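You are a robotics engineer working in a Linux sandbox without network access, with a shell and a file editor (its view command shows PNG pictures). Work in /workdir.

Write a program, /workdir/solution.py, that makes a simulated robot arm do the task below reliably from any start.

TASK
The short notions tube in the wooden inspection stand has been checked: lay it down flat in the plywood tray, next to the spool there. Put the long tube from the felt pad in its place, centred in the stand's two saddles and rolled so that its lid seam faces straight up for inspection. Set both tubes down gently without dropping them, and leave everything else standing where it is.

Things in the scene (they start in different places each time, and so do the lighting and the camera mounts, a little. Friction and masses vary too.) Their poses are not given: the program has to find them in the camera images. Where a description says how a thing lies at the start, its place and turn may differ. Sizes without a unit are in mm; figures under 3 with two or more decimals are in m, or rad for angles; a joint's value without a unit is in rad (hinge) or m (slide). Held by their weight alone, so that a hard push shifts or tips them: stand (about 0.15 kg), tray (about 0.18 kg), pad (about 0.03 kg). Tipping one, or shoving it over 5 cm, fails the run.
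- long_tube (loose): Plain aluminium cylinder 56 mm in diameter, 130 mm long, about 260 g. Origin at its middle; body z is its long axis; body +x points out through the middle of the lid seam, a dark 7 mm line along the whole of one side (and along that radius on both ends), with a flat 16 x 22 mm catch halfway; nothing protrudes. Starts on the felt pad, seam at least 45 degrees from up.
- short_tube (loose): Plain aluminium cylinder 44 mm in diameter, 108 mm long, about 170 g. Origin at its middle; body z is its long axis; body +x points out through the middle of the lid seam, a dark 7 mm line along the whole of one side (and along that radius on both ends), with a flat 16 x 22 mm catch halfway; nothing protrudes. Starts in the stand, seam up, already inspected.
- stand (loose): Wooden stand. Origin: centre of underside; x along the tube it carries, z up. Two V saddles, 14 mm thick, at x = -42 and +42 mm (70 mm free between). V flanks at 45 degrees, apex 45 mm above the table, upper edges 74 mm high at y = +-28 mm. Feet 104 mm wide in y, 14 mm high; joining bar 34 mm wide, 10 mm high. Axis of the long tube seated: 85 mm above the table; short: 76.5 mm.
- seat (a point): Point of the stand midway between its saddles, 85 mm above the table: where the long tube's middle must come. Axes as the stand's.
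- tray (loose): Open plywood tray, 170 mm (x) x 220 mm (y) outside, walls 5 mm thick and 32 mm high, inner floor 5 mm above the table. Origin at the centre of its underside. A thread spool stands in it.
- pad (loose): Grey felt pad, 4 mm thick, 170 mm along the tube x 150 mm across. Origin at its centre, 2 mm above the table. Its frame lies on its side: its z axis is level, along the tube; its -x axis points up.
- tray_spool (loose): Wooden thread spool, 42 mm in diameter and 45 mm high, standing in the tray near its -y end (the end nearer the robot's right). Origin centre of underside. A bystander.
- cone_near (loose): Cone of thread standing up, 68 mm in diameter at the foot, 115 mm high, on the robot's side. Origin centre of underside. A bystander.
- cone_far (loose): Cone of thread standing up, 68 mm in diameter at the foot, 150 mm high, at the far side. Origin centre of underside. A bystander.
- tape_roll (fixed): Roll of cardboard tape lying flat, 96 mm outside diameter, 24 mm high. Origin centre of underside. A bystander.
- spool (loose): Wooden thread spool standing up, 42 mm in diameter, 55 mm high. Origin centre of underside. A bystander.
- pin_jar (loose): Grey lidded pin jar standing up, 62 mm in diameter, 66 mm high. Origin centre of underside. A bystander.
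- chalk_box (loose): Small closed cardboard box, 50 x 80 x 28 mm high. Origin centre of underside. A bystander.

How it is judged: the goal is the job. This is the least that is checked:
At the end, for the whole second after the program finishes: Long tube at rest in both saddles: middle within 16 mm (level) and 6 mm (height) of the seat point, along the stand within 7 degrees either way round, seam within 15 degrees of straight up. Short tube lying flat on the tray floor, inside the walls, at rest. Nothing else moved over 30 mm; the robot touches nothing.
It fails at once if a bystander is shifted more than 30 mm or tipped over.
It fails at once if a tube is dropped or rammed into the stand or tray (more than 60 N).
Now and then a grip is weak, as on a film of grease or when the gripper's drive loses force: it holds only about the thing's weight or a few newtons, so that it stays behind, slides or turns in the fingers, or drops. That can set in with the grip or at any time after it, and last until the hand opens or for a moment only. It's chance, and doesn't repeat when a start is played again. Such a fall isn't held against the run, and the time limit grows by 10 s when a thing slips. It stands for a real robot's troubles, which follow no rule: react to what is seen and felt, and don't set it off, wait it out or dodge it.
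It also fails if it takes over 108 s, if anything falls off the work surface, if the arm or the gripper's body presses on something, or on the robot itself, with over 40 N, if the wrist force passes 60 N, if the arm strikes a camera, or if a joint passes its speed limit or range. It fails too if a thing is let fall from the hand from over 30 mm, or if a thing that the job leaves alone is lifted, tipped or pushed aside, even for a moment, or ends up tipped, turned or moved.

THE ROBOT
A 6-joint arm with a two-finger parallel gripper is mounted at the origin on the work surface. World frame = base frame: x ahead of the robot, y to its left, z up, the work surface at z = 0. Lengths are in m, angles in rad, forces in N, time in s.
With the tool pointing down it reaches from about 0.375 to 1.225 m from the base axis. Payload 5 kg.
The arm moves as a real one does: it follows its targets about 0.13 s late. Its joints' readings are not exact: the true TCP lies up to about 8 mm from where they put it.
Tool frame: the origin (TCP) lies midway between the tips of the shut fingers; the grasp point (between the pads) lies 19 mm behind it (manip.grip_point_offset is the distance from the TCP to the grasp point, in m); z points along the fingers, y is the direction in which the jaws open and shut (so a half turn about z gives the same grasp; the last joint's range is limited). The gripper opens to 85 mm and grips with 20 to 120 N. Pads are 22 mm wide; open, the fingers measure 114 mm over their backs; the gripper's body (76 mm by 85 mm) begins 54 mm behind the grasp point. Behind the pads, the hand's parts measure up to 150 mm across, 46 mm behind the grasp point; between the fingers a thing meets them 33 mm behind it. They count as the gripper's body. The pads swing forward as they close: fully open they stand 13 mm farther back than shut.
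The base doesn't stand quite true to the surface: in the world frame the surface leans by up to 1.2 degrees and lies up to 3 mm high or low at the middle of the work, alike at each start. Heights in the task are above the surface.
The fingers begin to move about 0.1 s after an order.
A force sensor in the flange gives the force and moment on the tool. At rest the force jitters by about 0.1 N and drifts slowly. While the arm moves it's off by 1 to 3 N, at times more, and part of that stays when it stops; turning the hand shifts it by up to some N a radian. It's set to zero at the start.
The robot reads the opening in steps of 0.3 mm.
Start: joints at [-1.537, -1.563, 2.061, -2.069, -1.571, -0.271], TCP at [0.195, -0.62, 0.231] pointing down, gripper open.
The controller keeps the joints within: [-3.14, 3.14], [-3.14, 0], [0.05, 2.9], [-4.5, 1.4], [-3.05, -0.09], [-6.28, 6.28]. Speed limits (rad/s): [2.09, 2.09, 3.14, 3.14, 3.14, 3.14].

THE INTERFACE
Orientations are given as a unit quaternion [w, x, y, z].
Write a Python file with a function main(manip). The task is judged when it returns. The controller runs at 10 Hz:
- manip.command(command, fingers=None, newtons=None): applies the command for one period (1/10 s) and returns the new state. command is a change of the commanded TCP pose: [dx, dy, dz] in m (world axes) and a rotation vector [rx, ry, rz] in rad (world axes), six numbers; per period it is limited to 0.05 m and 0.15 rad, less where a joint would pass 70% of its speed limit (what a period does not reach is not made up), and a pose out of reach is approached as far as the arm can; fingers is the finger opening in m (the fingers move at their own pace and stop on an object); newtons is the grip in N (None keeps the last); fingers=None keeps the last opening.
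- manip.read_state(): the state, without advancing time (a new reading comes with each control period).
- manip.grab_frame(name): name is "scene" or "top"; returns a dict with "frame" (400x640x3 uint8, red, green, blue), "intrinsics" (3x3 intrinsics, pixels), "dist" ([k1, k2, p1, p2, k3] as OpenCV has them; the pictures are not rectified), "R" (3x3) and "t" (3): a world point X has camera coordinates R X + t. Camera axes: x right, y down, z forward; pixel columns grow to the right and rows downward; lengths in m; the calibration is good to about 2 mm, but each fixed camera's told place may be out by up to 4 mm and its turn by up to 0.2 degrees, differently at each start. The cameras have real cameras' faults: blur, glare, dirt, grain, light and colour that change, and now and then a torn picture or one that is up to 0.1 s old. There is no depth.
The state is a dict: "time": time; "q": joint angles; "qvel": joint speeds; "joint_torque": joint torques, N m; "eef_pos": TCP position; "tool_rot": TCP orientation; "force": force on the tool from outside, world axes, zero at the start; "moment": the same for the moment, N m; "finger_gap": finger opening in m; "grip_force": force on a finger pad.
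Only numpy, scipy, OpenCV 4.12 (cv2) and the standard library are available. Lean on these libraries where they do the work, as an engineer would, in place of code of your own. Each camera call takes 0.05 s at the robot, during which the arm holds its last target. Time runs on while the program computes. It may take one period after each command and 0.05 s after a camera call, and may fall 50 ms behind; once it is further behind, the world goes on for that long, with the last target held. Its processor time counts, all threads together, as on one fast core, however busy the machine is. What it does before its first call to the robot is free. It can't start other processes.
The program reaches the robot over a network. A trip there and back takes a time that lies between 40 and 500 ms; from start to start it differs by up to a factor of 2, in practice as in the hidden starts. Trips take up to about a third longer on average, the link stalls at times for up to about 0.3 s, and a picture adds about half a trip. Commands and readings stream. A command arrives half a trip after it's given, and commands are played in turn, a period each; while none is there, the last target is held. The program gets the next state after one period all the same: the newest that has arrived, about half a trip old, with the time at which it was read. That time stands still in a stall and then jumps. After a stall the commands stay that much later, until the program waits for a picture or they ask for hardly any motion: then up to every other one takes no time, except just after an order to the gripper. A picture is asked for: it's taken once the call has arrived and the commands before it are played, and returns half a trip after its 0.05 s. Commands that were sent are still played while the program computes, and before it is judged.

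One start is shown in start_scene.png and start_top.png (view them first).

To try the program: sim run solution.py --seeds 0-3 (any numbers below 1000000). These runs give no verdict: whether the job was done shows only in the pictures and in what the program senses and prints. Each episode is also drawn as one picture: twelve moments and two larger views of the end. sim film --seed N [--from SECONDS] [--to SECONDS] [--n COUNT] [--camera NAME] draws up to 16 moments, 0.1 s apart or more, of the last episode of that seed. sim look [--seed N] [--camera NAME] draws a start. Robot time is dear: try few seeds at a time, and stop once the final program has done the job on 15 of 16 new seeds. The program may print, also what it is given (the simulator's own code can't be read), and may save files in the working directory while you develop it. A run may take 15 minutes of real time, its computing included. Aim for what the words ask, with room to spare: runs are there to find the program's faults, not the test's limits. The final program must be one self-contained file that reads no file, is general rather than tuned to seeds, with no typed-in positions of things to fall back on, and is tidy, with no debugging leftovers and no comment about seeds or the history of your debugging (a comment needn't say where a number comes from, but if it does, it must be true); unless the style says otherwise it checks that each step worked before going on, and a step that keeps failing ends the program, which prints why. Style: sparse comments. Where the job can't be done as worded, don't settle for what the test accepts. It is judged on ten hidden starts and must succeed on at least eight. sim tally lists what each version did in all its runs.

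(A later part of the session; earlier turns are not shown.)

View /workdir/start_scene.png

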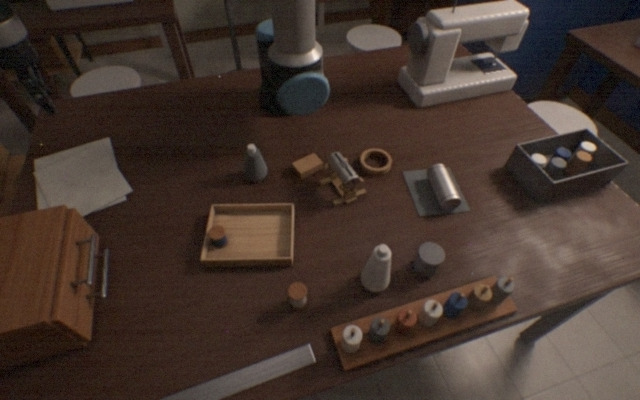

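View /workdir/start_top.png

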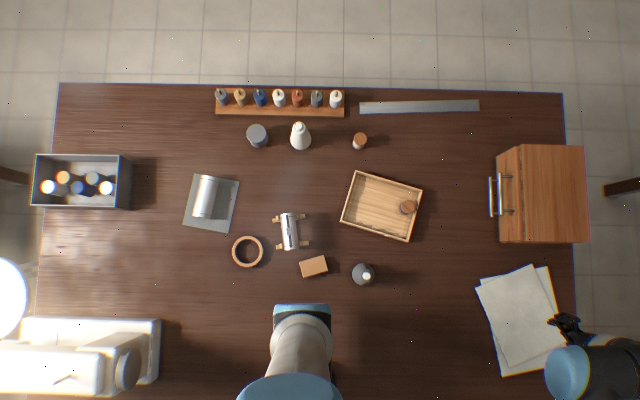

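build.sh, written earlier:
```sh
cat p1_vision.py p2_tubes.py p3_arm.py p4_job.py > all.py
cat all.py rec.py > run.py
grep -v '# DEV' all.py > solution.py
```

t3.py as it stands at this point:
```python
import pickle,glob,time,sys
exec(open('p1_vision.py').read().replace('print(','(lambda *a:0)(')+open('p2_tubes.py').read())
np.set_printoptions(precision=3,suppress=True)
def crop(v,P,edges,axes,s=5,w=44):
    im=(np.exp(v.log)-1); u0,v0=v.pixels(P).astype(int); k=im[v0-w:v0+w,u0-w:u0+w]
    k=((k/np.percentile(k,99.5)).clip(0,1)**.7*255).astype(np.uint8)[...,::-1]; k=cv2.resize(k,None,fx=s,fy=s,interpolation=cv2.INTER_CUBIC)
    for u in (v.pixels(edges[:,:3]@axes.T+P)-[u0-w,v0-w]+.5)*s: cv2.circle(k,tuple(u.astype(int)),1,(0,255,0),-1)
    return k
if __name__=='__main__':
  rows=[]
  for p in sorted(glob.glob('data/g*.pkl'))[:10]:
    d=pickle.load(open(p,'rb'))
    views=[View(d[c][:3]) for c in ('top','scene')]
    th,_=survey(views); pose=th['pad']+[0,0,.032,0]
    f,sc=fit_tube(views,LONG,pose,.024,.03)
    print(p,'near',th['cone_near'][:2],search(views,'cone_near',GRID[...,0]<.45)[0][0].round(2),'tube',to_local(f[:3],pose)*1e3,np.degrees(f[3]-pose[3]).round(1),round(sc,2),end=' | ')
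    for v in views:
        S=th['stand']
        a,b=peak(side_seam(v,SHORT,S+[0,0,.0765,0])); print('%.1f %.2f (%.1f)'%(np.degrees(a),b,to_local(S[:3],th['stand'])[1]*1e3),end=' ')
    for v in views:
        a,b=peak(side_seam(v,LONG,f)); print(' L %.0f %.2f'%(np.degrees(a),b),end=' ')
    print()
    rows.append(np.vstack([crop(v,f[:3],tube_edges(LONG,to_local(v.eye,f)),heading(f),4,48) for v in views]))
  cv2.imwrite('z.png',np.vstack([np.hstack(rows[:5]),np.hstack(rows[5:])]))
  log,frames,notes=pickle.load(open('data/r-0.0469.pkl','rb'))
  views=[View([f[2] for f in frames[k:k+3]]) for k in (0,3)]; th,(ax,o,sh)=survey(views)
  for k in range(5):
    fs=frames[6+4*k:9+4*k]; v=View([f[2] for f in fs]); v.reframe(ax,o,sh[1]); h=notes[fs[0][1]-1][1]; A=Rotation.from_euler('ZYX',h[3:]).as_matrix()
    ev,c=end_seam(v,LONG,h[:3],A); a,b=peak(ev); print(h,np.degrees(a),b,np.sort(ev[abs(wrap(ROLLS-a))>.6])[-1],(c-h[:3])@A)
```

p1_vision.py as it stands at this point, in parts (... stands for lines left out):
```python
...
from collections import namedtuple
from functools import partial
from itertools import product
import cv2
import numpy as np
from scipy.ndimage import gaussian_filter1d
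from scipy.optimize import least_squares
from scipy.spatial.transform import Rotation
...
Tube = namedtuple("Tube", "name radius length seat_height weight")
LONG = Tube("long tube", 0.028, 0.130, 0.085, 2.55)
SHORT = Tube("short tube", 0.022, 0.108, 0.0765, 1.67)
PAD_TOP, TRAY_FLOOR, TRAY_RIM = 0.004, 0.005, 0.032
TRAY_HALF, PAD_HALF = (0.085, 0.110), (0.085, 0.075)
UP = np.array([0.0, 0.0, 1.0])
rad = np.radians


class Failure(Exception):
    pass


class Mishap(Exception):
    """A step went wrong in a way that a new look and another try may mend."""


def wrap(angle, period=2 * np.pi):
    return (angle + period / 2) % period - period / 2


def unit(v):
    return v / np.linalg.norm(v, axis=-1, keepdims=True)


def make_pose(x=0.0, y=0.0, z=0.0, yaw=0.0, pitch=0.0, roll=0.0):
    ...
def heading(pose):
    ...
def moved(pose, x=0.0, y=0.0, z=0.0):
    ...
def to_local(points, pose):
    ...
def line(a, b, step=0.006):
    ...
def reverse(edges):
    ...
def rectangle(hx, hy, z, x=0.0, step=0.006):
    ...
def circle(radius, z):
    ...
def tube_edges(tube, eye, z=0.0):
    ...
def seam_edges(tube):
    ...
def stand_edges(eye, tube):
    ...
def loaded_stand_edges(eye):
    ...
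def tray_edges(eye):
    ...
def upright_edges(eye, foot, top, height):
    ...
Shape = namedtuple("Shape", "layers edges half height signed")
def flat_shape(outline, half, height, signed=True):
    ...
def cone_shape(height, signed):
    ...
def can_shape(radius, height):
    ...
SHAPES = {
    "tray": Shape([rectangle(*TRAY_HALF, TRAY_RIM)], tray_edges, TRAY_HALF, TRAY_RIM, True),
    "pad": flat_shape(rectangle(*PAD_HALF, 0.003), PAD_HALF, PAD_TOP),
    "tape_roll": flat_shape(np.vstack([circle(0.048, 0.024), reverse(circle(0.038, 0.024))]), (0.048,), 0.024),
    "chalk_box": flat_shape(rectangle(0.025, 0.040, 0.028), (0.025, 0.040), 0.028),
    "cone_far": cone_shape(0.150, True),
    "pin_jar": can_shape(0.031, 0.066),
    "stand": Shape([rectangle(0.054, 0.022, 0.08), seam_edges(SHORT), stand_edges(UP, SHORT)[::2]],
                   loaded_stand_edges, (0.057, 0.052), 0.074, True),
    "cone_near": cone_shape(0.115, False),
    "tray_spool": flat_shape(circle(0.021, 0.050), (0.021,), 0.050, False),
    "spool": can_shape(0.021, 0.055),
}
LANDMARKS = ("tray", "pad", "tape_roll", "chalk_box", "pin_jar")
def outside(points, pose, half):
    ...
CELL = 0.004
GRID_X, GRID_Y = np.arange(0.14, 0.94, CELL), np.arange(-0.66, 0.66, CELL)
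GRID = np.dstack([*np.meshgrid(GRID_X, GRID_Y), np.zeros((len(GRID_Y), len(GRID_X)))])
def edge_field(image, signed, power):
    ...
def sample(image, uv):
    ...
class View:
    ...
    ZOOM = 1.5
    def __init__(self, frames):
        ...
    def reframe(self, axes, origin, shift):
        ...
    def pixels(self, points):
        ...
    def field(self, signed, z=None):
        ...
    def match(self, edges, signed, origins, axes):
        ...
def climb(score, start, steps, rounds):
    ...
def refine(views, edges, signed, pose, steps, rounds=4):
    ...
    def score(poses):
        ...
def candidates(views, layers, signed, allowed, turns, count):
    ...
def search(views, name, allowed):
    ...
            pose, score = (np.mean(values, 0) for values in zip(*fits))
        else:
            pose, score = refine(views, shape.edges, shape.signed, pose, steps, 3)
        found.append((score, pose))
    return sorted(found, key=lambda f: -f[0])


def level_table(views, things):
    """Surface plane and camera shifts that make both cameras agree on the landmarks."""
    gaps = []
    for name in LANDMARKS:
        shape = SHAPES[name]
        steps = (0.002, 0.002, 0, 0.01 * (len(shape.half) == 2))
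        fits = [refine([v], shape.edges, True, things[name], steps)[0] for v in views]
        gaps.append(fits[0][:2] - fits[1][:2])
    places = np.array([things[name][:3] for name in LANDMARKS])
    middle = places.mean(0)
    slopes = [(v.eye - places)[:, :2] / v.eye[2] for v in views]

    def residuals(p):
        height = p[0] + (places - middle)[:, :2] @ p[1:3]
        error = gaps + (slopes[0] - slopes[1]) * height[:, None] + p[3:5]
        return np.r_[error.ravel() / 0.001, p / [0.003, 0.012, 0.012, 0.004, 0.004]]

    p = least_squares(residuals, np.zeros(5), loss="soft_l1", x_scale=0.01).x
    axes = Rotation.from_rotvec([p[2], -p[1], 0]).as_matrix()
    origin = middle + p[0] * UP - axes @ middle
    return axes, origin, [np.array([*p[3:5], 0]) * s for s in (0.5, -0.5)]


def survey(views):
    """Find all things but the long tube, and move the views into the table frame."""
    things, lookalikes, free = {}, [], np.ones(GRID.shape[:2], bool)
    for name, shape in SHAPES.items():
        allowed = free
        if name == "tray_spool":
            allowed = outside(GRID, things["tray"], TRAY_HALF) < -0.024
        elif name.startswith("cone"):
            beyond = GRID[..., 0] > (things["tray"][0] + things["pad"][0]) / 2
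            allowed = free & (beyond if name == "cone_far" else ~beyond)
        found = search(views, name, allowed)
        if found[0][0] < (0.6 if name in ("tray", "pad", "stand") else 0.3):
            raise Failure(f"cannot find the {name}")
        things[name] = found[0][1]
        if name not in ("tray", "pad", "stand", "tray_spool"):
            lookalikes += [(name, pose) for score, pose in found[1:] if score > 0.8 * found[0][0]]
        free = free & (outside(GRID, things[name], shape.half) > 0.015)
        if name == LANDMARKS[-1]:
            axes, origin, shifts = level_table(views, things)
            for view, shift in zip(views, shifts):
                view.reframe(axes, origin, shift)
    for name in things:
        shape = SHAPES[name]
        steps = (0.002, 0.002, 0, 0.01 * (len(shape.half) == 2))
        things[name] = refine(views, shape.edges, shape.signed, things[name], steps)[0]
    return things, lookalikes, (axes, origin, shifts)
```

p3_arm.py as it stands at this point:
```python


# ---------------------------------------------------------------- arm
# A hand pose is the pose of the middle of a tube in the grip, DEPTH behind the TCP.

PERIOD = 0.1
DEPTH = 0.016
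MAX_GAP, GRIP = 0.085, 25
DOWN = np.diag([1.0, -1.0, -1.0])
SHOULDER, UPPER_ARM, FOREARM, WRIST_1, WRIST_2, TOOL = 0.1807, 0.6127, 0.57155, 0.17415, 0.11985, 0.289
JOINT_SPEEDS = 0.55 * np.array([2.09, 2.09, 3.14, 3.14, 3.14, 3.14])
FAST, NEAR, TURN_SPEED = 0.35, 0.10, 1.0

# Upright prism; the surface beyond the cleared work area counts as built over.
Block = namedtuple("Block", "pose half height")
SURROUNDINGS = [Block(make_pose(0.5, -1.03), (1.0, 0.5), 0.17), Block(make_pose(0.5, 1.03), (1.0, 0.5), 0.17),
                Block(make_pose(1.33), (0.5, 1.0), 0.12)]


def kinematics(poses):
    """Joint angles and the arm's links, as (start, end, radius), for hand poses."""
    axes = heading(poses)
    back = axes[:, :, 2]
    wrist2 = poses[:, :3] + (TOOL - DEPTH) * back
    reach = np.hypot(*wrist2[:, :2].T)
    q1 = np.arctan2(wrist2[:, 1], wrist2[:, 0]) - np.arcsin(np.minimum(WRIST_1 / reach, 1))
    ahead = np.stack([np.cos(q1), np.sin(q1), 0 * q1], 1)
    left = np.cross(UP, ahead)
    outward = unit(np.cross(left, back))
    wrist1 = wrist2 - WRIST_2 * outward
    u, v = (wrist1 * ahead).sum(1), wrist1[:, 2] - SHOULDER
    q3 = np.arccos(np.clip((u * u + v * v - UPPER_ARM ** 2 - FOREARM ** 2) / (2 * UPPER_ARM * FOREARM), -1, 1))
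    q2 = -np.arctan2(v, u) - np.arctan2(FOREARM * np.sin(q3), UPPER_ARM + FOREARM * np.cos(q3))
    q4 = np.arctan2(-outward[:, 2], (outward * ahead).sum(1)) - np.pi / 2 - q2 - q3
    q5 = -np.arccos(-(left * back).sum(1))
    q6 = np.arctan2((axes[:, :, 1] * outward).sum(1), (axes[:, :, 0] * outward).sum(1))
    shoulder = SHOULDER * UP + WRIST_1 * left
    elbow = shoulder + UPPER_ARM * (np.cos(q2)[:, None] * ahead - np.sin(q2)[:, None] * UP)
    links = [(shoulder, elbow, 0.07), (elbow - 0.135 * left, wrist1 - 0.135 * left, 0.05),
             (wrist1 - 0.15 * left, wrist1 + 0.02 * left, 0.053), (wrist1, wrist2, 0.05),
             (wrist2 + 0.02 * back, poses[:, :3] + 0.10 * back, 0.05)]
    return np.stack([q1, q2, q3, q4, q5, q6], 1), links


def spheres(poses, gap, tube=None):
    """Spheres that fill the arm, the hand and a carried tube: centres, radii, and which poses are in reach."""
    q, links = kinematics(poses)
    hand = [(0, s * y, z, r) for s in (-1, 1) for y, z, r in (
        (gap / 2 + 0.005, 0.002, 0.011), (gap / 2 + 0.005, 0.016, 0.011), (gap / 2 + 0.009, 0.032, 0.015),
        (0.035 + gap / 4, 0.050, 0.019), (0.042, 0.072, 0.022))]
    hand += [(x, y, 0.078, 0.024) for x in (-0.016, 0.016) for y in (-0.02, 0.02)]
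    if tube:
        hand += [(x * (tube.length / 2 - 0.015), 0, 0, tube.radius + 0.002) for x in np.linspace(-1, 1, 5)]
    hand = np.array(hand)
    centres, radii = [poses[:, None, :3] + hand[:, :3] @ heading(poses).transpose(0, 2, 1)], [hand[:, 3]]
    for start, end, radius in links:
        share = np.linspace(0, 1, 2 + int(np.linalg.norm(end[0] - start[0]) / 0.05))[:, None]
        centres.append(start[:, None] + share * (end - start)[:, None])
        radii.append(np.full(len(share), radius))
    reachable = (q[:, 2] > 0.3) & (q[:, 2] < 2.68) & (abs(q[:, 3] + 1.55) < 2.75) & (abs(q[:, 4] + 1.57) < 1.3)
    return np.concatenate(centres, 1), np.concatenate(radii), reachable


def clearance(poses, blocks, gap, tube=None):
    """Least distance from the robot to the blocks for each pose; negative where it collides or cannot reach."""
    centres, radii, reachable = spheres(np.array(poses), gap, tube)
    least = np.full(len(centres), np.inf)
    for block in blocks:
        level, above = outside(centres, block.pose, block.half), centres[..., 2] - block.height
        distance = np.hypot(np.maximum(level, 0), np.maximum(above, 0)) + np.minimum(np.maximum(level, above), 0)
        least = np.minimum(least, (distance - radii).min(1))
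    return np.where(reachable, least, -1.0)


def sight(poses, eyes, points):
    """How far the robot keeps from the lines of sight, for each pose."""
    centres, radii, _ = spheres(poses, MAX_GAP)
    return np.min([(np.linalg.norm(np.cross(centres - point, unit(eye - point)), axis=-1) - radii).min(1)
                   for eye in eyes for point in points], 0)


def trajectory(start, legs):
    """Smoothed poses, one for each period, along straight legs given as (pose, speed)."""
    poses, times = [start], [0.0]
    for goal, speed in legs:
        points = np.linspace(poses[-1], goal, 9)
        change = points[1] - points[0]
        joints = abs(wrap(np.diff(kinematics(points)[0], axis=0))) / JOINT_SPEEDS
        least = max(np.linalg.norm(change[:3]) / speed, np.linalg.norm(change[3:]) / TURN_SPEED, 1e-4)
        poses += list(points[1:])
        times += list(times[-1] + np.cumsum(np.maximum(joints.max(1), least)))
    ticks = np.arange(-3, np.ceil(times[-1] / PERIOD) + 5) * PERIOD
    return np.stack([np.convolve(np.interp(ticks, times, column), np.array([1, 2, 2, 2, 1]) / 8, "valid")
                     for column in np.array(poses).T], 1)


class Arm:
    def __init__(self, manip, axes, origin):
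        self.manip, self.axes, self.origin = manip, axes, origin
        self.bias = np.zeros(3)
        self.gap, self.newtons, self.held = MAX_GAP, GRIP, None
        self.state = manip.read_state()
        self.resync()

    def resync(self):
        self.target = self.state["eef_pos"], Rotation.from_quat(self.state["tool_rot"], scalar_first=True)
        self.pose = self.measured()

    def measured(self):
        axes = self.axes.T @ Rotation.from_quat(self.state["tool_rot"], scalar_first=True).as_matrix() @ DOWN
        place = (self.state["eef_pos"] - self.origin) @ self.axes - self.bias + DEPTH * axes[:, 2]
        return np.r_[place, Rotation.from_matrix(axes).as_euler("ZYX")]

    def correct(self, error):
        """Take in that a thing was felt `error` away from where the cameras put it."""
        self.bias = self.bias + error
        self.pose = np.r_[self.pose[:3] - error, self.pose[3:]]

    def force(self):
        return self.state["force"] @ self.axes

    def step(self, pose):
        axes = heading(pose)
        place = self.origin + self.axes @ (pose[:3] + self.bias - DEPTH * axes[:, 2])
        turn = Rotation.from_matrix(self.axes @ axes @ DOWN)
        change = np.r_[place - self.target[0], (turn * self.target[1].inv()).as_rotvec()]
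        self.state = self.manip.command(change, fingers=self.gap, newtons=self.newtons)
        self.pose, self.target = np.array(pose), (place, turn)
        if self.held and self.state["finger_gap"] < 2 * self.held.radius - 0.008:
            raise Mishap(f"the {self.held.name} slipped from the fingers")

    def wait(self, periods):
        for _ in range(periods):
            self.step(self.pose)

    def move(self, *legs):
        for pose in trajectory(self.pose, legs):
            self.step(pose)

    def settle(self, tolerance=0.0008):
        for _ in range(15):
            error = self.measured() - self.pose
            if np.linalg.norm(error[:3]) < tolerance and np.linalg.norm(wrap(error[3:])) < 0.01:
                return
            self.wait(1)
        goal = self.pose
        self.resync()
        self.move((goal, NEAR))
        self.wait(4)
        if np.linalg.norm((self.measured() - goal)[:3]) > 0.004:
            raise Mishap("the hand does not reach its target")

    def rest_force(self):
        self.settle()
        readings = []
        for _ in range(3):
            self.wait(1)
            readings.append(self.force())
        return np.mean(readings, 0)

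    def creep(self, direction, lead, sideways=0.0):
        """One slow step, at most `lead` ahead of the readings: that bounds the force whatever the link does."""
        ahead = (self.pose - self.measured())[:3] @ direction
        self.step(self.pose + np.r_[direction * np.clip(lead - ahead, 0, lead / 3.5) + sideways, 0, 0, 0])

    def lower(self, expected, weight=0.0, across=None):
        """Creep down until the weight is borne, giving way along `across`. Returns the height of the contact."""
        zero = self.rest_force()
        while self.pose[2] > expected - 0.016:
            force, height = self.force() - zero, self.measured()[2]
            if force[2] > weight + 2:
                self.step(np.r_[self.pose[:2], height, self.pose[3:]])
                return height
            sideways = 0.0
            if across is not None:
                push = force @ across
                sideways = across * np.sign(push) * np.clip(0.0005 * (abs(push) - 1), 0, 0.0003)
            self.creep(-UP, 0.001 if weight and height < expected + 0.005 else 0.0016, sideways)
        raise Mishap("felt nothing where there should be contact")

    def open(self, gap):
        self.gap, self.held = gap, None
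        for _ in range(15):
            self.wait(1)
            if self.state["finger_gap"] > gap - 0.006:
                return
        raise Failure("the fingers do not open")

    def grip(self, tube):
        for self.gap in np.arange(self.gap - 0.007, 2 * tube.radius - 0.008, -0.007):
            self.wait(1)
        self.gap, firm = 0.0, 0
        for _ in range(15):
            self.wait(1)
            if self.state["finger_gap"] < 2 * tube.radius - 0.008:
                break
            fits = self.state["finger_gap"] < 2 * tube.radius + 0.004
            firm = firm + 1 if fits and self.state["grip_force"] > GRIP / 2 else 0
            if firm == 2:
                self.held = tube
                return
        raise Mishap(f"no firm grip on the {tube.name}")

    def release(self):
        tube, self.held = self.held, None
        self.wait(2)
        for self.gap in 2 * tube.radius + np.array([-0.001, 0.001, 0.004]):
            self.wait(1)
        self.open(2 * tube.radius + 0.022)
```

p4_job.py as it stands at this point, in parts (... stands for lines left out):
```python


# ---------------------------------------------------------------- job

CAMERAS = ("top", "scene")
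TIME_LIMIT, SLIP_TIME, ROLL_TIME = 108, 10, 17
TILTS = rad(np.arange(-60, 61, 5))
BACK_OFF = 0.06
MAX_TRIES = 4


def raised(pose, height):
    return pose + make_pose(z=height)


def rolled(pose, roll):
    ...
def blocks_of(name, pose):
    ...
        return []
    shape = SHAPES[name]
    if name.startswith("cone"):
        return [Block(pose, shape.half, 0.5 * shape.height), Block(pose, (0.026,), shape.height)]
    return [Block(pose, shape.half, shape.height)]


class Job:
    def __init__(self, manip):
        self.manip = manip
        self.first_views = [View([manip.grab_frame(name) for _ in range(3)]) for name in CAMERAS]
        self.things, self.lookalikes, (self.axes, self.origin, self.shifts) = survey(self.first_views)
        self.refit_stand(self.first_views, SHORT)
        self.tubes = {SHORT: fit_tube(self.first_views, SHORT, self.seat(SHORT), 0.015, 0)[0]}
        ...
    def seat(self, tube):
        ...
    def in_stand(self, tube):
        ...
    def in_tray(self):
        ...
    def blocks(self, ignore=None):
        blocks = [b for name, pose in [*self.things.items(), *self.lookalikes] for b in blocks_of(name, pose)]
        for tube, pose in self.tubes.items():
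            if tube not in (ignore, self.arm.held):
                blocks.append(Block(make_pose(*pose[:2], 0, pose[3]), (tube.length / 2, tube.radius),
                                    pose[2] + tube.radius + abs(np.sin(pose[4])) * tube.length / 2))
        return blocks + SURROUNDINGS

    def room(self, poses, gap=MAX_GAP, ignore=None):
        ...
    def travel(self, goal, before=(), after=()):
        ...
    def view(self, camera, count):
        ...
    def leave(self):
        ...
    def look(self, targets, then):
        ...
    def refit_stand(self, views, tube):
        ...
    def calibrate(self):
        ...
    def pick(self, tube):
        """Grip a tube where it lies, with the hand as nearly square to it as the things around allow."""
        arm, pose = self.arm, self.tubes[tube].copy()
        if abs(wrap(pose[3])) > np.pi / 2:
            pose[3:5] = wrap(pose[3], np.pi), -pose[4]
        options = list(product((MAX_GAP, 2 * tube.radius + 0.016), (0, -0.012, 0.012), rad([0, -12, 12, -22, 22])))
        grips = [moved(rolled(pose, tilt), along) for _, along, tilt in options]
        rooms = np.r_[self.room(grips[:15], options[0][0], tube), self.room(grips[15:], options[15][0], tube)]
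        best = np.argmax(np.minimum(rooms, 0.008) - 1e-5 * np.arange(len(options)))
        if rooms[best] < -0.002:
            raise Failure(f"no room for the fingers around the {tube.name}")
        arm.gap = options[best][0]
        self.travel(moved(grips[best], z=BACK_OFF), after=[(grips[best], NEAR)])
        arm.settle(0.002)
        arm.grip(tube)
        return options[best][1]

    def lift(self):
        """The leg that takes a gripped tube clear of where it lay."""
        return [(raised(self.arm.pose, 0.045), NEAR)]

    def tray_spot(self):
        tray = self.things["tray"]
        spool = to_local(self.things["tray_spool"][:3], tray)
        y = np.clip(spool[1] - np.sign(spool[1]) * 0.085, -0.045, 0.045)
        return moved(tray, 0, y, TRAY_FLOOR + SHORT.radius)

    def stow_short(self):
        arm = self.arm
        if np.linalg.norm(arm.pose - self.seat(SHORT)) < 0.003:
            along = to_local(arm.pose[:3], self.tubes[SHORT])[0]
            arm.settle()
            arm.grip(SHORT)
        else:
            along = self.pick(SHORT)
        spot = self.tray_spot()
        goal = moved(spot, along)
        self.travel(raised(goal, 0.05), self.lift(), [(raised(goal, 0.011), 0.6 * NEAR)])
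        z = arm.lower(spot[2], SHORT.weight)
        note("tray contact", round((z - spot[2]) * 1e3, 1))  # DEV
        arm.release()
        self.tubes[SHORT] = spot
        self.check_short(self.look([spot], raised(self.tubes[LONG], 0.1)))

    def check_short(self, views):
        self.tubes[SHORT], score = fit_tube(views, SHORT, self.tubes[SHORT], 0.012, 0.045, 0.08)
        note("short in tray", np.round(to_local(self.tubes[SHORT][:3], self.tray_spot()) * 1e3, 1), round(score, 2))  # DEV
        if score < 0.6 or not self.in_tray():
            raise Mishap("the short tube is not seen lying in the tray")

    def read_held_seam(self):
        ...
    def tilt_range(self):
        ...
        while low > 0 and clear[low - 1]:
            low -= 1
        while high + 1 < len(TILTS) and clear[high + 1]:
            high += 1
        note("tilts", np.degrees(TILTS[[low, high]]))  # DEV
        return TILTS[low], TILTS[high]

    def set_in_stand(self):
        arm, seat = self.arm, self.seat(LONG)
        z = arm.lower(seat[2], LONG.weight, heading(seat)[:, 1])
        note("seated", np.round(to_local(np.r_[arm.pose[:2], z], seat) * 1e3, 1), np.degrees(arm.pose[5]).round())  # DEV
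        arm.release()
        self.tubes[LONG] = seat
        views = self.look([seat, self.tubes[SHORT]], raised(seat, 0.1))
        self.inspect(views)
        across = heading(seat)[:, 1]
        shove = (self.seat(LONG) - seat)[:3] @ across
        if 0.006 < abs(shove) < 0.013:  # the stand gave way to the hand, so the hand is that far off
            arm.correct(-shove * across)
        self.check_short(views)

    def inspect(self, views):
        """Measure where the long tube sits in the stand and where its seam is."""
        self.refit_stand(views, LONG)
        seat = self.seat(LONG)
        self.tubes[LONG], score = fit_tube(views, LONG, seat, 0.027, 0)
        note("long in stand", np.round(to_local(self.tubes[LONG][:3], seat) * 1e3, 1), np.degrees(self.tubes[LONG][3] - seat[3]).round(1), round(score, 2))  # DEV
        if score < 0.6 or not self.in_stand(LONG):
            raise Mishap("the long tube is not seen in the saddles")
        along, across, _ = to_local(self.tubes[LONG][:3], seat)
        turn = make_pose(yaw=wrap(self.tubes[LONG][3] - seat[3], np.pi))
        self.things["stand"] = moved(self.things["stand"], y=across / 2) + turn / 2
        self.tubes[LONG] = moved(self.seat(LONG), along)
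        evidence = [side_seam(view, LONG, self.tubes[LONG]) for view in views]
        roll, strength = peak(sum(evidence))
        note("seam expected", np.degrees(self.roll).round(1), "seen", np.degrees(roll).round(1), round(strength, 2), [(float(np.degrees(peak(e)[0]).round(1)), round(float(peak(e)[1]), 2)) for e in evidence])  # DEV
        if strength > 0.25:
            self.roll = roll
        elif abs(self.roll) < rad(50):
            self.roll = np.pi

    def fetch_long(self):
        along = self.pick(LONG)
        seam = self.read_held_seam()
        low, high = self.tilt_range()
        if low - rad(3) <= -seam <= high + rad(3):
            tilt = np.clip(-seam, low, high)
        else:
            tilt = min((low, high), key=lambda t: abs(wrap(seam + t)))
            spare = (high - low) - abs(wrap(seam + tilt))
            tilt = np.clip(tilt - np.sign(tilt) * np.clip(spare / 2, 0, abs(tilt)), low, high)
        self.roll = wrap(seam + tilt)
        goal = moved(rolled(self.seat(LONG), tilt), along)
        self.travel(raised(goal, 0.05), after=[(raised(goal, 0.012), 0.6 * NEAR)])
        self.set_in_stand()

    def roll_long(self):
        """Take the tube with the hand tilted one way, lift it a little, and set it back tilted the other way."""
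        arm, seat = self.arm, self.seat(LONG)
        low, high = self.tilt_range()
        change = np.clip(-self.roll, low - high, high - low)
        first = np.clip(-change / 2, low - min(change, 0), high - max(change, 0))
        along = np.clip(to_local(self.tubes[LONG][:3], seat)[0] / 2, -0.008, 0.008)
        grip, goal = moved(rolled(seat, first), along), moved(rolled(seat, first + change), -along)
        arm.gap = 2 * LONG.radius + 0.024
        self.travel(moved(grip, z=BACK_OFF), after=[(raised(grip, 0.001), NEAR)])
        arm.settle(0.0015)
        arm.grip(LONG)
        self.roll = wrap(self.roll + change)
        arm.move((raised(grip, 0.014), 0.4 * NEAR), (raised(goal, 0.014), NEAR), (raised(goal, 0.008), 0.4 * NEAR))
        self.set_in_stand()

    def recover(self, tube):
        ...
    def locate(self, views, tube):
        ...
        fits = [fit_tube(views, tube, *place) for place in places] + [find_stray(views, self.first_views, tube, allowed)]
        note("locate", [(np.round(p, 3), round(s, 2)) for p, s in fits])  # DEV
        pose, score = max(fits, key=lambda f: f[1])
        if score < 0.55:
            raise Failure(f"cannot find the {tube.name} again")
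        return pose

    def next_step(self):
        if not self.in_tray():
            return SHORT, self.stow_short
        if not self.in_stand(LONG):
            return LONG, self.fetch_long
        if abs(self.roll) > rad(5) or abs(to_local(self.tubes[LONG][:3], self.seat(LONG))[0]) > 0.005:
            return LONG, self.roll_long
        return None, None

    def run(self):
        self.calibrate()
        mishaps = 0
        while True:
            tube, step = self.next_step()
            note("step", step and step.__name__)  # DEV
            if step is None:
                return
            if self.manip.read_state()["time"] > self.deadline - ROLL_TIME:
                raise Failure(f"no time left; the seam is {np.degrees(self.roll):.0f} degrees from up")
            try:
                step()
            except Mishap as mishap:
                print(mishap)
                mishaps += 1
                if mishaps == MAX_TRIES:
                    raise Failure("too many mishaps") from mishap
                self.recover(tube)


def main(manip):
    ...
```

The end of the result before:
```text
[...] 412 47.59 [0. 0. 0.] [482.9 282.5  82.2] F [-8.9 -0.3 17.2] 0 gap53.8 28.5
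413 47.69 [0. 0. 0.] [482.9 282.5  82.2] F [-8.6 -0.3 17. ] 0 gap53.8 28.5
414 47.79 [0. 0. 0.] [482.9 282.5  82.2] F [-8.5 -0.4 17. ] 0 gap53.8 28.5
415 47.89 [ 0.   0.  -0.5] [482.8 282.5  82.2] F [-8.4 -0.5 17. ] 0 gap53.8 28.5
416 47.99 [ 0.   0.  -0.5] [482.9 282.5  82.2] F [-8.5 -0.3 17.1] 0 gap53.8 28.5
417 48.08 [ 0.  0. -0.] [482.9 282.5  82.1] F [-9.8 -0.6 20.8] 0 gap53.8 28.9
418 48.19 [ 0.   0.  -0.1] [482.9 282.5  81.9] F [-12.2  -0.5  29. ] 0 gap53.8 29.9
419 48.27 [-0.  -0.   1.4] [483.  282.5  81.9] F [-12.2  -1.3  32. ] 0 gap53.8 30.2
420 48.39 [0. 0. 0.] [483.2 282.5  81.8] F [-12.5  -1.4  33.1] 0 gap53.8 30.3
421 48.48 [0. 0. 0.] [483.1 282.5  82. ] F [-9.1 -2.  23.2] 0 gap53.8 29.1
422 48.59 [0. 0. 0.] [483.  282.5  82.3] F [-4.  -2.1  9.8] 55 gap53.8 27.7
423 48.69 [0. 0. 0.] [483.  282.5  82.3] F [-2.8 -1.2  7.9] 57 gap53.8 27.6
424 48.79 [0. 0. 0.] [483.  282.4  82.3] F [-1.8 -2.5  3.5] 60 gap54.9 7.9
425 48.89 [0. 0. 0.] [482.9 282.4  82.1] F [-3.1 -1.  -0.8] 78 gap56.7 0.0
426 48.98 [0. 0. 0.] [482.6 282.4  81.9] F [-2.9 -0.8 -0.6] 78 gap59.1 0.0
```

```bash
cd /workdir; python3 - <<'E'
import pickle,glob,numpy as np
for p in sorted(glob.glob('data/r*.pkl')):
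    log=pickle.load(open(p,'rb'))[0]; g=np.array([l[3]['finger_gap'] for l in log])*1e3; f=np.array([l[3]['grip_force'] for l in log]); c=np.array([l[1] for l in log])
    on=(c==0)&(g>35); out=[]; i=0
    while i<len(log):
        if on[i] and f[i]>12 and f[i-1]>12:
            k=i
            while k<len(log) and c[k]==0: k+=1
            out.append('%.1f[%.1f %.1f] F%.0f[%.0f %.0f]'%(g[i],g[i:k].min()-g[i],g[i:k].max()-g[i],f[i],f[i:k].min(),f[i:k].max())); i=k
        i+=1
    print(p[5:13],' | '.join(out))
E
```

```text
r-0.0127 43.1[0.0 0.0] F26[26 27] | 55.2[0.0 0.0] F26[26 28] | 55.2[0.0 0.0] F26[26 28] | 55.2[0.0 0.0] F26[26 28]
r-0.0216 43.1[0.0 0.0] F26[26 27] | 55.2[0.0 0.0] F26[26 28] | 55.2[0.0 0.0] F26[26 28] | 55.2[0.0 0.0] F28[27 29]
r-0.0218 43.1[0.0 0.0] F26[26 26] | 55.2[-0.3 0.0] F26[26 30] | 55.2[0.0 0.0] F28[27 28] | 53.8[0.0 0.0] F26[26 30] | 55.2[0.0 0.0] F26[26 28]
r-0.0265 43.1[0.0 0.0] F35[35 38] | 54.9[0.0 0.0] F36[36 41] | 54.9[-0.3 0.6] F36[17 49]
r-0.0292 43.1[0.0 0.0] F35[35 38] | 54.9[0.0 0.0] F36[36 39] | 54.9[0.0 0.0] F36[36 40]
r-0.0400 43.1[0.0 0.0] F26[25 27] | 55.2[0.0 0.0] F26[26 28] | 55.2[0.0 0.0] F25[25 27]
r-0.0469 43.1[0.0 0.0] F35[35 38] | 54.9[0.0 0.0] F36[36 40] | 54.9[0.0 0.0] F36[36 39] | 54.9[0.0 0.0] F36[36 40]
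r-0.0478 43.1[0.0 0.0] F26[26 26] | 43.4[-0.3 0.6] F25[1 31]
r-0.0561 43.1[0.0 0.0] F26[26 27] | 55.2[0.0 0.0] F26[26 28] | 54.9[0.0 0.0] F32[31 32]
r-0.0587 43.1[0.0 0.0] F35[35 39] | 54.9[-0.3 0.0] F36[36 39] | 54.9[0.0 0.0] F37[36 38] | 54.9[0.0 0.0] F36[36 40]
```

```bash
cd /workdir; python3 - <<'E'
s=open('p1_vision.py').read()
s=s.replace('''    """A step went wrong in a way that a new look and another try may mend."""
''','''    """A step went wrong in a way that a new look and another try may mend."""

    def __init__(self, message, tube=None):
        super().__init__(message)
        self.tube = tube
''')
a=s.index('    for name in things:\n        shape = SHAPES[name]'); b=s.index('    return things, lookalikes')
s=s[:a]+'    things = {name: refit(views, name, pose) for name, pose in things.items()}\n'+s[b:]
s=s.replace('''def level_table(''','''def refit(views, name, pose):
    shape = SHAPES[name]
    return refine(views, shape.edges, shape.signed, pose, (0.002, 0.002, 0, 0.01 * (len(shape.half) == 2)))[0]


def level_table(''')
a=s.index('    gaps = []\n'); b=s.index('    places = np.array([things[name][:3]')
s=s[:a]+'''    gaps = np.array([refit(views[:1], name, things[name]) - refit(views[1:], name, things[name])
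                     for name in LANDMARKS])[:, :2]
'''+s[b:]
open('p1_vision.py','w').write(s)

s=open('p3_arm.py').read()
s=s.replace('''        self.gap, self.newtons, self.held = MAX_GAP, GRIP, None
''','''        self.gap, self.held, self.held_gap, self.slid = MAX_GAP, None, None, False
''').replace("newtons=self.newtons","newtons=GRIP")
s=s.replace('''        if self.held and self.state["finger_gap"] < 2 * self.held.radius - 0.008:
            raise Mishap(f"the {self.held.name} slipped from the fingers")
''','''        if self.held:
            shrink = self.held_gap - self.state["finger_gap"]
            self.slid |= abs(shrink) > 0.00045 or self.state["grip_force"] < 0.7 * GRIP
            if shrink > 0.006:
                tube, self.held = self.held, None
                raise Mishap(f"the {tube.name} slipped from the fingers", tube)
''')
a=s.index('    def grip('); b=s.index('    def release(')
s=s[:a]+'''    def grip(self, tube):
        diameter = 2 * tube.radius
        for _ in range(3):
            for self.gap in np.arange(self.gap - 0.007, diameter - 0.008, -0.007):
                self.wait(1)
            self.gap, firm = 0.0, 0
            for _ in range(12):
                self.wait(1)
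                gap = self.state["finger_gap"]
                if gap < diameter - 0.008:
                    raise Mishap(f"the fingers missed the {tube.name}", tube)
                firm = firm + 1 if gap < diameter + 0.004 and self.state["grip_force"] > 0.8 * GRIP else 0
                if firm == 2:
                    self.held, self.held_gap, self.slid = tube, gap, False
                    return
            note("weak grip", gap, self.state["grip_force"])  # DEV
            self.open(diameter + 0.012)
        raise Mishap(f"no firm grip on the {tube.name}", tube)

'''+s[b:]
open('p3_arm.py','w').write(s)

s=open('p4_job.py').read()
s=s.replace("108, 10, 17","108, 10, 16").replace("MAX_TRIES = 4","SAFE_HEIGHT = 0.025  # above a tube's place, even if it has slid to the fingertips\nMAX_TRIES = 4")
s=s.replace("(MAX_GAP, 2 * tube.radius + 0.016), (0, -0.012, 0.012), rad([0, -12, 12, -22, 22])))","(0, -0.012, 0.012), rad([0, -12, 12, -22, 22])))")
a=s.index('        grips = [moved(rolled(pose, tilt), along)'); b=s.index('    def lift(')
s=s[:a]+'''        grips = [moved(rolled(pose, tilt), along) for along, tilt in options]
        gaps = (MAX_GAP, 2 * tube.radius + 0.016, 2 * tube.radius + 0.009)
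        rooms = np.array([self.room(grips, gap, tube) for gap in gaps])
        gap, best = np.unravel_index(np.minimum(rooms, 0.006).argmax(), rooms.shape)
        if rooms[gap, best] < -0.004:
            raise Failure(f"no room for the fingers around the {tube.name}")
        arm.gap = gaps[gap]
        self.travel(moved(grips[best], z=BACK_OFF), after=[(grips[best], NEAR)])
        arm.settle(0.002)
        arm.grip(tube)
        return options[best][0]

'''+s[b:]
a=s.index('        goal = moved(spot, along)'); b=s.index('        self.tubes[SHORT] = spot')
s=s[:a]+'''        self.set_down(moved(spot, along), self.lift())
'''+s[b:]
s=s.replace('''    def tray_spot(self):''','''    def set_down(self, goal, before=(), across=None, margin=0.010):
        """Lower the held tube onto `goal` until it rests, and let go."""
        arm = self.arm
        if np.linalg.norm((arm.pose - goal)[:3]) > SAFE_HEIGHT + 0.005:
            self.travel(raised(goal, 0.05), before, [(raised(goal, SAFE_HEIGHT), 0.6 * NEAR)])
            arm.wait(1)
        if not arm.slid:
            arm.move((raised(goal, margin), 0.4 * NEAR))
        elif goal[5]:  # with the hand upright, a tube that has slid still comes down in the middle
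            arm.move((raised(arm.pose, goal[2] + SAFE_HEIGHT - arm.pose[2]), NEAR),
                     (raised(rolled(goal, 0), SAFE_HEIGHT), NEAR))
        z = arm.lower(goal[2], arm.held.weight, across)
        note("set down", np.round(to_local(np.r_[arm.pose[:2], z], rolled(goal, 0)) * 1e3, 1), np.degrees(arm.pose[5]).round(), "SLID" * bool(arm.slid))  # DEV
        arm.release()

    def tray_spot(self):''')
s=s.replace('''        if score < 0.6 or not self.in_tray():
            raise Mishap("the short tube is not seen lying in the tray")''','''        if score < 0.7 or not self.in_tray():
            raise Mishap("the short tube is not seen lying in the tray", SHORT)''')
a=s.index('    def set_in_stand('); b=s.index('    def inspect(')
s=s[:a]+'''    def set_in_stand(self, goal, seam, margin=0.010):
        """Seat the long tube, whose seam is at `seam` from the hand, and look at the result."""
        seat = self.seat(LONG)
        self.set_down(goal, across=heading(seat)[:, 1], margin=margin)
        self.tubes[LONG], self.roll = seat, wrap(seam + self.arm.pose[5])
        views = self.look([seat, self.tubes[SHORT]], raised(seat, 0.1))
        self.inspect(views)
        self.check_short(views)

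'''+s[b:]
s=s.replace('''        if score < 0.6 or not self.in_stand(LONG):
            raise Mishap("the long tube is not seen in the saddles")''','''        if score < 0.75 or not self.in_stand(LONG):
            raise Mishap("the long tube is not seen in the saddles", LONG)''')
a=s.index('        self.roll = wrap(seam + tilt)'); b=s.index('    def roll_long(')
s=s[:a]+'''        self.set_in_stand(moved(rolled(self.seat(LONG), tilt), along), seam)

'''+s[b:]
a=s.index('        self.roll = wrap(self.roll + change)'); b=s.index('    def next_step(')
s=s[:a]+'''        arm.move((raised(grip, 0.016), 0.4 * NEAR))
        arm.wait(2)
        if not arm.slid:
            arm.move((raised(goal, 0.016), NEAR))
        self.set_in_stand(goal, self.roll - first, margin=0.008)

    def recover(self, lost):
        """Move out of the pictures and find the tubes again, once they lie still."""
        arm = self.arm
        if arm.held:
            raise Failure(f"stuck with the {arm.held.name} in the hand")
        arm.gap = 2 * lost.radius + 0.024
        last = self.tubes.pop(lost)
        self.travel(self.home, self.leave())
        other = LONG if lost is SHORT else SHORT
        for _ in range(4):
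            views = [self.view(0, 2), self.view(1, 2)]
            self.tubes[other] = self.locate(views, other, self.tubes[other])
            found = self.locate(views, lost, last)
            last, score = fit_tube([self.view(0, 1), self.view(1, 1)], lost, found, 0.009, 0.009)
            if score > 0.55 and np.linalg.norm((last - found)[:3]) < 0.004:
                break
        else:
            raise Failure(f"the {lost.name} is not seen lying still")
        self.tubes[lost] = last
        for name in ("tray", "tray_spool"):
            self.things[name] = refit(views, name, self.things[name])
        if self.in_stand(LONG):
            self.inspect(views)

    def locate(self, views, tube, last):
        """Look for a tube where it last lay, in the stand, and anywhere else."""
        other = LONG if tube is SHORT else SHORT
        fits = [fit_tube(views, tube, last, 0.024, 0 if last[2] > 0.07 else 0.033, 0.16)]
        if fits[0][1] < 0.9:
            allowed = np.ones(GRID.shape[:2], bool)
            if other in self.tubes:
                block = tube_block(other, self.tubes[other])
                allowed = outside(GRID, block.pose, block.half) > 0.01
            fits.append(find_stray(views, self.first_views, tube, allowed))
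            if not (other in self.tubes and self.in_stand(other)):
                fits.append(fit_tube(views, tube, self.seat(tube), 0.027, 0))
        note("locate", tube.name, [(np.round(p, 3).tolist(), round(float(s), 2)) for p, s in fits])  # DEV
        pose, score = max(fits, key=lambda f: f[1])
        if score < 0.6:
            raise Failure(f"cannot find the {tube.name} again")
        return pose

'''+s[b:]
s=s.replace('''                self.recover(tube)''','''                if self.arm.slid:
                    self.deadline = TIME_LIMIT + SLIP_TIME
                self.recover(mishap.tube or tube)''')
a=s.index('        for tube, pose in self.tubes.items():\n            if tube not in'); b=s.index('        return blocks + SURROUNDINGS')
s=s[:a]+'''        blocks += [tube_block(tube, pose) for tube, pose in self.tubes.items() if tube not in (ignore, self.arm.held)]
'''+s[b:]
s=s.replace('''class Job:''','''def tube_block(tube, pose):
    top = pose[2] + tube.radius + abs(np.sin(pose[4])) * tube.length / 2
    return Block(make_pose(*pose[:2], 0, pose[3]), (tube.length / 2, tube.radius), top)


class Job:''')
open('p4_job.py','w').write(s)
E
sh build.sh; sed -n '/^class Job/,$p' all.py | grep -v DEV
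```

```text
class Job:
    def __init__(self, manip):
        self.manip = manip
        self.first_views = [View([manip.grab_frame(name) for _ in range(3)]) for name in CAMERAS]
        self.things, self.lookalikes, (self.axes, self.origin, self.shifts) = survey(self.first_views)
        self.refit_stand(self.first_views, SHORT)
        self.tubes = {SHORT: fit_tube(self.first_views, SHORT, self.seat(SHORT), 0.015, 0)[0]}
        self.tubes[LONG], score = fit_tube(self.first_views, LONG, raised(self.things["pad"], PAD_TOP + LONG.radius),
                                           0.024, 0.033, 0.16)
        if score < 0.6:
            raise Failure("cannot find the long tube on the pad")
        self.arm = Arm(manip, self.axes, self.origin)
        self.home = self.arm.pose
        self.deadline = TIME_LIMIT
        self.roll = np.pi

    def seat(self, tube):
        return raised(self.things["stand"], tube.seat_height)

    def in_stand(self, tube):
        offset = to_local(self.tubes[tube][:3], self.seat(tube))
        turn = wrap(self.tubes[tube][3] - self.things["stand"][3], np.pi)
        return abs(offset[0]) < 0.03 and np.hypot(*offset[1:]) < 0.007 and abs(turn) < rad(8)

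    def in_tray(self):
        pose = self.tubes[SHORT]
        ends = np.array([moved(pose, s * SHORT.length / 2)[:3] for s in (-1, 1)])
        inside = outside(ends, self.things["tray"], TRAY_HALF).max() < -0.003
        return inside and ends[:, 2].max() < TRAY_FLOOR + SHORT.radius + 0.008

    def blocks(self, ignore=None):
        blocks = [b for name, pose in [*self.things.items(), *self.lookalikes] for b in blocks_of(name, pose)]
        blocks += [tube_block(tube, pose) for tube, pose in self.tubes.items() if tube not in (ignore, self.arm.held)]
        return blocks + SURROUNDINGS

    def room(self, poses, gap=MAX_GAP, ignore=None):
        """Clearance at grip poses and on the way in to them."""
        poses = [moved(pose, z=back) for pose in poses for back in (0, BACK_OFF / 2, BACK_OFF)]
        return clearance(poses, self.blocks(ignore), gap).reshape(-1, 3).min(1)

    def travel(self, goal, before=(), after=()):
        """Go to `goal` over the lowest clear way, with optional legs to leave and to arrive by."""
        arm = self.arm
        start = before[-1][0] if before else arm.pose
        blocks, gap = self.blocks(), 2 * arm.held.radius if arm.held else MAX_GAP
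        needed = min(0.025, clearance([start, goal], blocks, gap, arm.held).min() - 0.004)
        middle = (start + goal) / 2
        middle[:2] *= max(1, min(0.5, np.hypot(*start[:2]), np.hypot(*goal[:2])) / np.hypot(*middle[:2]))
        options = []
        for height in np.arange(min(start[2], goal[2]), 0.36, 0.025):
            legs = [(np.r_[p[:2], max(p[2], height), p[3:]], FAST) for p in (start, middle, goal)] + [(goal, FAST)]
            options.append((clearance(trajectory(start, legs), blocks, gap, arm.held).min(), legs))
            if options[-1][0] >= needed:
                break
        room, legs = max(options, key=lambda o: o[0])
        if room < min(needed, 0.005):
            raise Failure("no clear way for the hand")
        arm.move(*before, *legs, *after)

    def view(self, camera, count):
        view = View([self.manip.grab_frame(CAMERAS[camera]) for _ in range(count)])
        view.reframe(self.axes, self.origin, self.shifts[camera])
        return view

    def leave(self):
        """The leg that takes the open hand off a tube."""
        return [(moved(self.arm.pose, z=BACK_OFF), 1.5 * NEAR)]

    def look(self, targets, then):
        """Take the hand off its tube and out of both cameras' way, not far from `then`, and take pictures."""
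        before = self.leave()
        start = before[0][0]
        parks = np.array([make_pose(x, y, z, start[3], 0, roll) for x, y, z, roll in product(
            (0.42, 0.5, 0.58, 0.66), np.arange(-0.48, 0.49, 0.06), (0.15, 0.22), (0, start[5]))])
        ends = [moved(pose, x)[:3] for pose in targets for x in (-0.05, 0.05)]
        free = sight(parks, [v.eye for v in self.first_views], ends)
        cost = sum(np.maximum(np.linalg.norm(parks[:, :3] - p[:3], axis=1) / FAST, abs(parks[:, 5] - p[5]) / TURN_SPEED)
                   for p in (start, then))
        cost += 200 * np.maximum(0.05 - free, 0) + 100 * (clearance(parks, self.blocks(), MAX_GAP) < 0.03)
        self.travel(parks[cost.argmin()], before)
        self.arm.wait(2)
        return [self.view(0, 2), self.view(1, 2)]

    def refit_stand(self, views, tube):
        stand, score = refine(views, lambda eye: stand_edges(eye, tube), True, self.things["stand"],
                              (0.003, 0.003, 0, 0.02))
        if score > 0.4:
            self.things["stand"] = stand

    def calibrate(self):
        """Feel the short tube from above and from the side, to tie the arm's readings to the cameras."""
        arm, seat = self.arm, self.seat(SHORT)
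        top = raised(seat, SHORT.radius + DEPTH)
        arm.gap = 0.0
        self.travel(raised(top, 0.04), after=[(raised(top, 0.012), NEAR)])
        arm.correct((arm.lower(top[2]) - top[2]) * UP)
        arm.move((raised(top, 0.008), NEAR))
        arm.open(2 * SHORT.radius + 0.028)
        arm.move((seat, NEAR))
        zero, across = arm.rest_force(), heading(seat)[:, 1]
        play = arm.state["finger_gap"] / 2 - SHORT.radius
        across = across if clearance([moved(seat, y=0.02), moved(seat, y=-0.02)], self.blocks(SHORT), arm.gap).argmax() == 0 else -across
        while arm.state["grip_force"] < 0.1 and (zero - arm.force()) @ across < 3:
            shift = (arm.pose - seat)[:3] @ across
            if shift > 2 * play + 0.003:
                raise Failure("cannot feel the short tube in the stand")
            arm.creep(across, 0.0035)
        arm.correct(((arm.measured() - seat)[:3] @ across - play) * across)
        arm.move((seat, NEAR))

    def pick(self, tube):
        """Grip a tube where it lies, with the hand as nearly square to it as the things around allow."""
        arm, pose = self.arm, self.tubes[tube].copy()
        if abs(wrap(pose[3])) > np.pi / 2:
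            pose[3:5] = wrap(pose[3], np.pi), -pose[4]
        options = list(product((0, -0.012, 0.012), rad([0, -12, 12, -22, 22])))
        grips = [moved(rolled(pose, tilt), along) for along, tilt in options]
        gaps = (MAX_GAP, 2 * tube.radius + 0.016, 2 * tube.radius + 0.009)
        rooms = np.array([self.room(grips, gap, tube) for gap in gaps])
        gap, best = np.unravel_index(np.minimum(rooms, 0.006).argmax(), rooms.shape)
        if rooms[gap, best] < -0.004:
            raise Failure(f"no room for the fingers around the {tube.name}")
        arm.gap = gaps[gap]
        self.travel(moved(grips[best], z=BACK_OFF), after=[(grips[best], NEAR)])
        arm.settle(0.002)
        arm.grip(tube)
        return options[best][0]

    def lift(self):
        """The leg that takes a gripped tube clear of where it lay."""
        return [(raised(self.arm.pose, 0.045), NEAR)]

    def set_down(self, goal, before=(), across=None, margin=0.010):
        """Lower the held tube onto `goal` until it rests, and let go."""
        arm = self.arm
        if np.linalg.norm((arm.pose - goal)[:3]) > SAFE_HEIGHT + 0.005:
            self.travel(raised(goal, 0.05), before, [(raised(goal, SAFE_HEIGHT), 0.6 * NEAR)])
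            arm.wait(1)
        if not arm.slid:
            arm.move((raised(goal, margin), 0.4 * NEAR))
        elif goal[5]:  # with the hand upright, a tube that has slid still comes down in the middle
            arm.move((raised(arm.pose, goal[2] + SAFE_HEIGHT - arm.pose[2]), NEAR),
                     (raised(rolled(goal, 0), SAFE_HEIGHT), NEAR))
        z = arm.lower(goal[2], arm.held.weight, across)
        arm.release()

    def tray_spot(self):
        tray = self.things["tray"]
        spool = to_local(self.things["tray_spool"][:3], tray)
        y = np.clip(spool[1] - np.sign(spool[1]) * 0.085, -0.045, 0.045)
        return moved(tray, 0, y, TRAY_FLOOR + SHORT.radius)

    def stow_short(self):
        arm = self.arm
        if np.linalg.norm(arm.pose - self.seat(SHORT)) < 0.003:
            along = to_local(arm.pose[:3], self.tubes[SHORT])[0]
            arm.settle()
            arm.grip(SHORT)
        else:
            along = self.pick(SHORT)
        spot = self.tray_spot()
        self.set_down(moved(spot, along), self.lift())
        self.tubes[SHORT] = spot
        self.check_short(self.look([spot], raised(self.tubes[LONG], 0.1)))

    def check_short(self, views):
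        self.tubes[SHORT], score = fit_tube(views, SHORT, self.tubes[SHORT], 0.012, 0.045, 0.08)
        if score < 0.7 or not self.in_tray():
            raise Mishap("the short tube is not seen lying in the tray", SHORT)

    def read_held_seam(self):
        """Show the held tube's end to the scene camera; returns the seam's roll from the hand's."""
        arm, start = self.arm, self.arm.pose
        yaw = np.arctan2(*(self.first_views[1].eye - start[:3])[1::-1])
        shows = [make_pose(start[0] + d * np.cos(yaw), start[1] + d * np.sin(yaw), z, yaw, -0.5)
                 for z in (0.12, 0.16, 0.2, 0.25) for d in (0, 0.05, 0.1, 0.15)]
        rooms = clearance(shows, self.blocks(), 2 * LONG.radius, LONG)
        self.travel(shows[np.argmax(np.minimum(rooms, 0.03))], self.lift())
        arm.wait(2)
        roll, strength = peak(end_seam(self.view(1, 2), LONG, arm.pose))
        return roll if strength > 0.08 else np.pi

    def tilt_range(self):
        """The least and greatest roll of the hand that keep it clear of things at the stand."""
        rooms = self.room([rolled(self.seat(LONG), tilt) for tilt in TILTS], ignore=LONG)
        clear = rooms >= min(0.012, rooms.max() - 0.002)
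        low = high = min(np.flatnonzero(clear), key=lambda i: abs(TILTS[i]))
        while low > 0 and clear[low - 1]:
            low -= 1
        while high + 1 < len(TILTS) and clear[high + 1]:
            high += 1
        return TILTS[low], TILTS[high]

    def set_in_stand(self, goal, seam, margin=0.010):
        """Seat the long tube, whose seam is at `seam` from the hand, and look at the result."""
        seat = self.seat(LONG)
        self.set_down(goal, across=heading(seat)[:, 1], margin=margin)
        self.tubes[LONG], self.roll = seat, wrap(seam + self.arm.pose[5])
        views = self.look([seat, self.tubes[SHORT]], raised(seat, 0.1))
        self.inspect(views)
        self.check_short(views)

    def inspect(self, views):
        """Measure where the long tube sits in the stand and where its seam is."""
        self.refit_stand(views, LONG)
        seat = self.seat(LONG)
        self.tubes[LONG], score = fit_tube(views, LONG, seat, 0.027, 0)
        if score < 0.75 or not self.in_stand(LONG):
            raise Mishap("the long tube is not seen in the saddles", LONG)
        along, across, _ = to_local(self.tubes[LONG][:3], seat)
        turn = make_pose(yaw=wrap(self.tubes[LONG][3] - seat[3], np.pi))
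        self.things["stand"] = moved(self.things["stand"], y=across / 2) + turn / 2
        self.tubes[LONG] = moved(self.seat(LONG), along)
        evidence = [side_seam(view, LONG, self.tubes[LONG]) for view in views]
        roll, strength = peak(sum(evidence))
        if strength > 0.25:
            self.roll = roll
        elif abs(self.roll) < rad(50):
            self.roll = np.pi

    def fetch_long(self):
        along = self.pick(LONG)
        seam = self.read_held_seam()
        low, high = self.tilt_range()
        if low - rad(3) <= -seam <= high + rad(3):
            tilt = np.clip(-seam, low, high)
        else:
            tilt = min((low, high), key=lambda t: abs(wrap(seam + t)))
            spare = (high - low) - abs(wrap(seam + tilt))
            tilt = np.clip(tilt - np.sign(tilt) * np.clip(spare / 2, 0, abs(tilt)), low, high)
        self.set_in_stand(moved(rolled(self.seat(LONG), tilt), along), seam)

    def roll_long(self):
        """Take the tube with the hand tilted one way, lift it a little, and set it back tilted the other way."""
        arm, seat = self.arm, self.seat(LONG)
        low, high = self.tilt_range()
        change = np.clip(-self.roll, low - high, high - low)
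        first = np.clip(-change / 2, low - min(change, 0), high - max(change, 0))
        along = np.clip(to_local(self.tubes[LONG][:3], seat)[0] / 2, -0.008, 0.008)
        grip, goal = moved(rolled(seat, first), along), moved(rolled(seat, first + change), -along)
        arm.gap = 2 * LONG.radius + 0.024
        self.travel(moved(grip, z=BACK_OFF), after=[(raised(grip, 0.001), NEAR)])
        arm.settle(0.0015)
        arm.grip(LONG)
        arm.move((raised(grip, 0.016), 0.4 * NEAR))
        arm.wait(2)
        if not arm.slid:
            arm.move((raised(goal, 0.016), NEAR))
        self.set_in_stand(goal, self.roll - first, margin=0.008)

    def recover(self, lost):
        """Move out of the pictures and find the tubes again, once they lie still."""
        arm = self.arm
        if arm.held:
            raise Failure(f"stuck with the {arm.held.name} in the hand")
        arm.gap = 2 * lost.radius + 0.024
        last = self.tubes.pop(lost)
        self.travel(self.home, self.leave())
        other = LONG if lost is SHORT else SHORT
        for _ in range(4):
            views = [self.view(0, 2), self.view(1, 2)]
            self.tubes[other] = self.locate(views, other, self.tubes[other])
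            found = self.locate(views, lost, last)
            last, score = fit_tube([self.view(0, 1), self.view(1, 1)], lost, found, 0.009, 0.009)
            if score > 0.55 and np.linalg.norm((last - found)[:3]) < 0.004:
                break
        else:
            raise Failure(f"the {lost.name} is not seen lying still")
        self.tubes[lost] = last
        for name in ("tray", "tray_spool"):
            self.things[name] = refit(views, name, self.things[name])
        if self.in_stand(LONG):
            self.inspect(views)

    def locate(self, views, tube, last):
        """Look for a tube where it last lay, in the stand, and anywhere else."""
        other = LONG if tube is SHORT else SHORT
        fits = [fit_tube(views, tube, last, 0.024, 0 if last[2] > 0.07 else 0.033, 0.16)]
        if fits[0][1] < 0.9:
            allowed = np.ones(GRID.shape[:2], bool)
            if other in self.tubes:
                block = tube_block(other, self.tubes[other])
                allowed = outside(GRID, block.pose, block.half) > 0.01
            fits.append(find_stray(views, self.first_views, tube, allowed))
            if not (other in self.tubes and self.in_stand(other)):
                fits.append(fit_tube(views, tube, self.seat(tube), 0.027, 0))
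        pose, score = max(fits, key=lambda f: f[1])
        if score < 0.6:
            raise Failure(f"cannot find the {tube.name} again")
        return pose

    def next_step(self):
        if not self.in_tray():
            return SHORT, self.stow_short
        if not self.in_stand(LONG):
            return LONG, self.fetch_long
        if abs(self.roll) > rad(5) or abs(to_local(self.tubes[LONG][:3], self.seat(LONG))[0]) > 0.005:
            return LONG, self.roll_long
        return None, None

    def run(self):
        self.calibrate()
        mishaps = 0
        while True:
            tube, step = self.next_step()
            if step is None:
                return
            if self.manip.read_state()["time"] > self.deadline - ROLL_TIME:
                raise Failure(f"no time left; the seam is {np.degrees(self.roll):.0f} degrees from up")
            try:
                step()
            except Mishap as mishap:
                print(mishap)
                mishaps += 1
                if mishaps == MAX_TRIES:
                    raise Failure("too many mishaps") from mishap
                if self.arm.slid:
                    self.deadline = TIME_LIMIT + SLIP_TIME
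                self.recover(mishap.tube or tube)


def main(manip):
    try:
        job = Job(manip)
        job.run()
        print(f"Done: the short tube is in the tray, the long tube's seam {np.degrees(job.roll):.0f} degrees from up.")
    except (Failure, Mishap) as failure:
        print(f"Stopped: {failure}")
```

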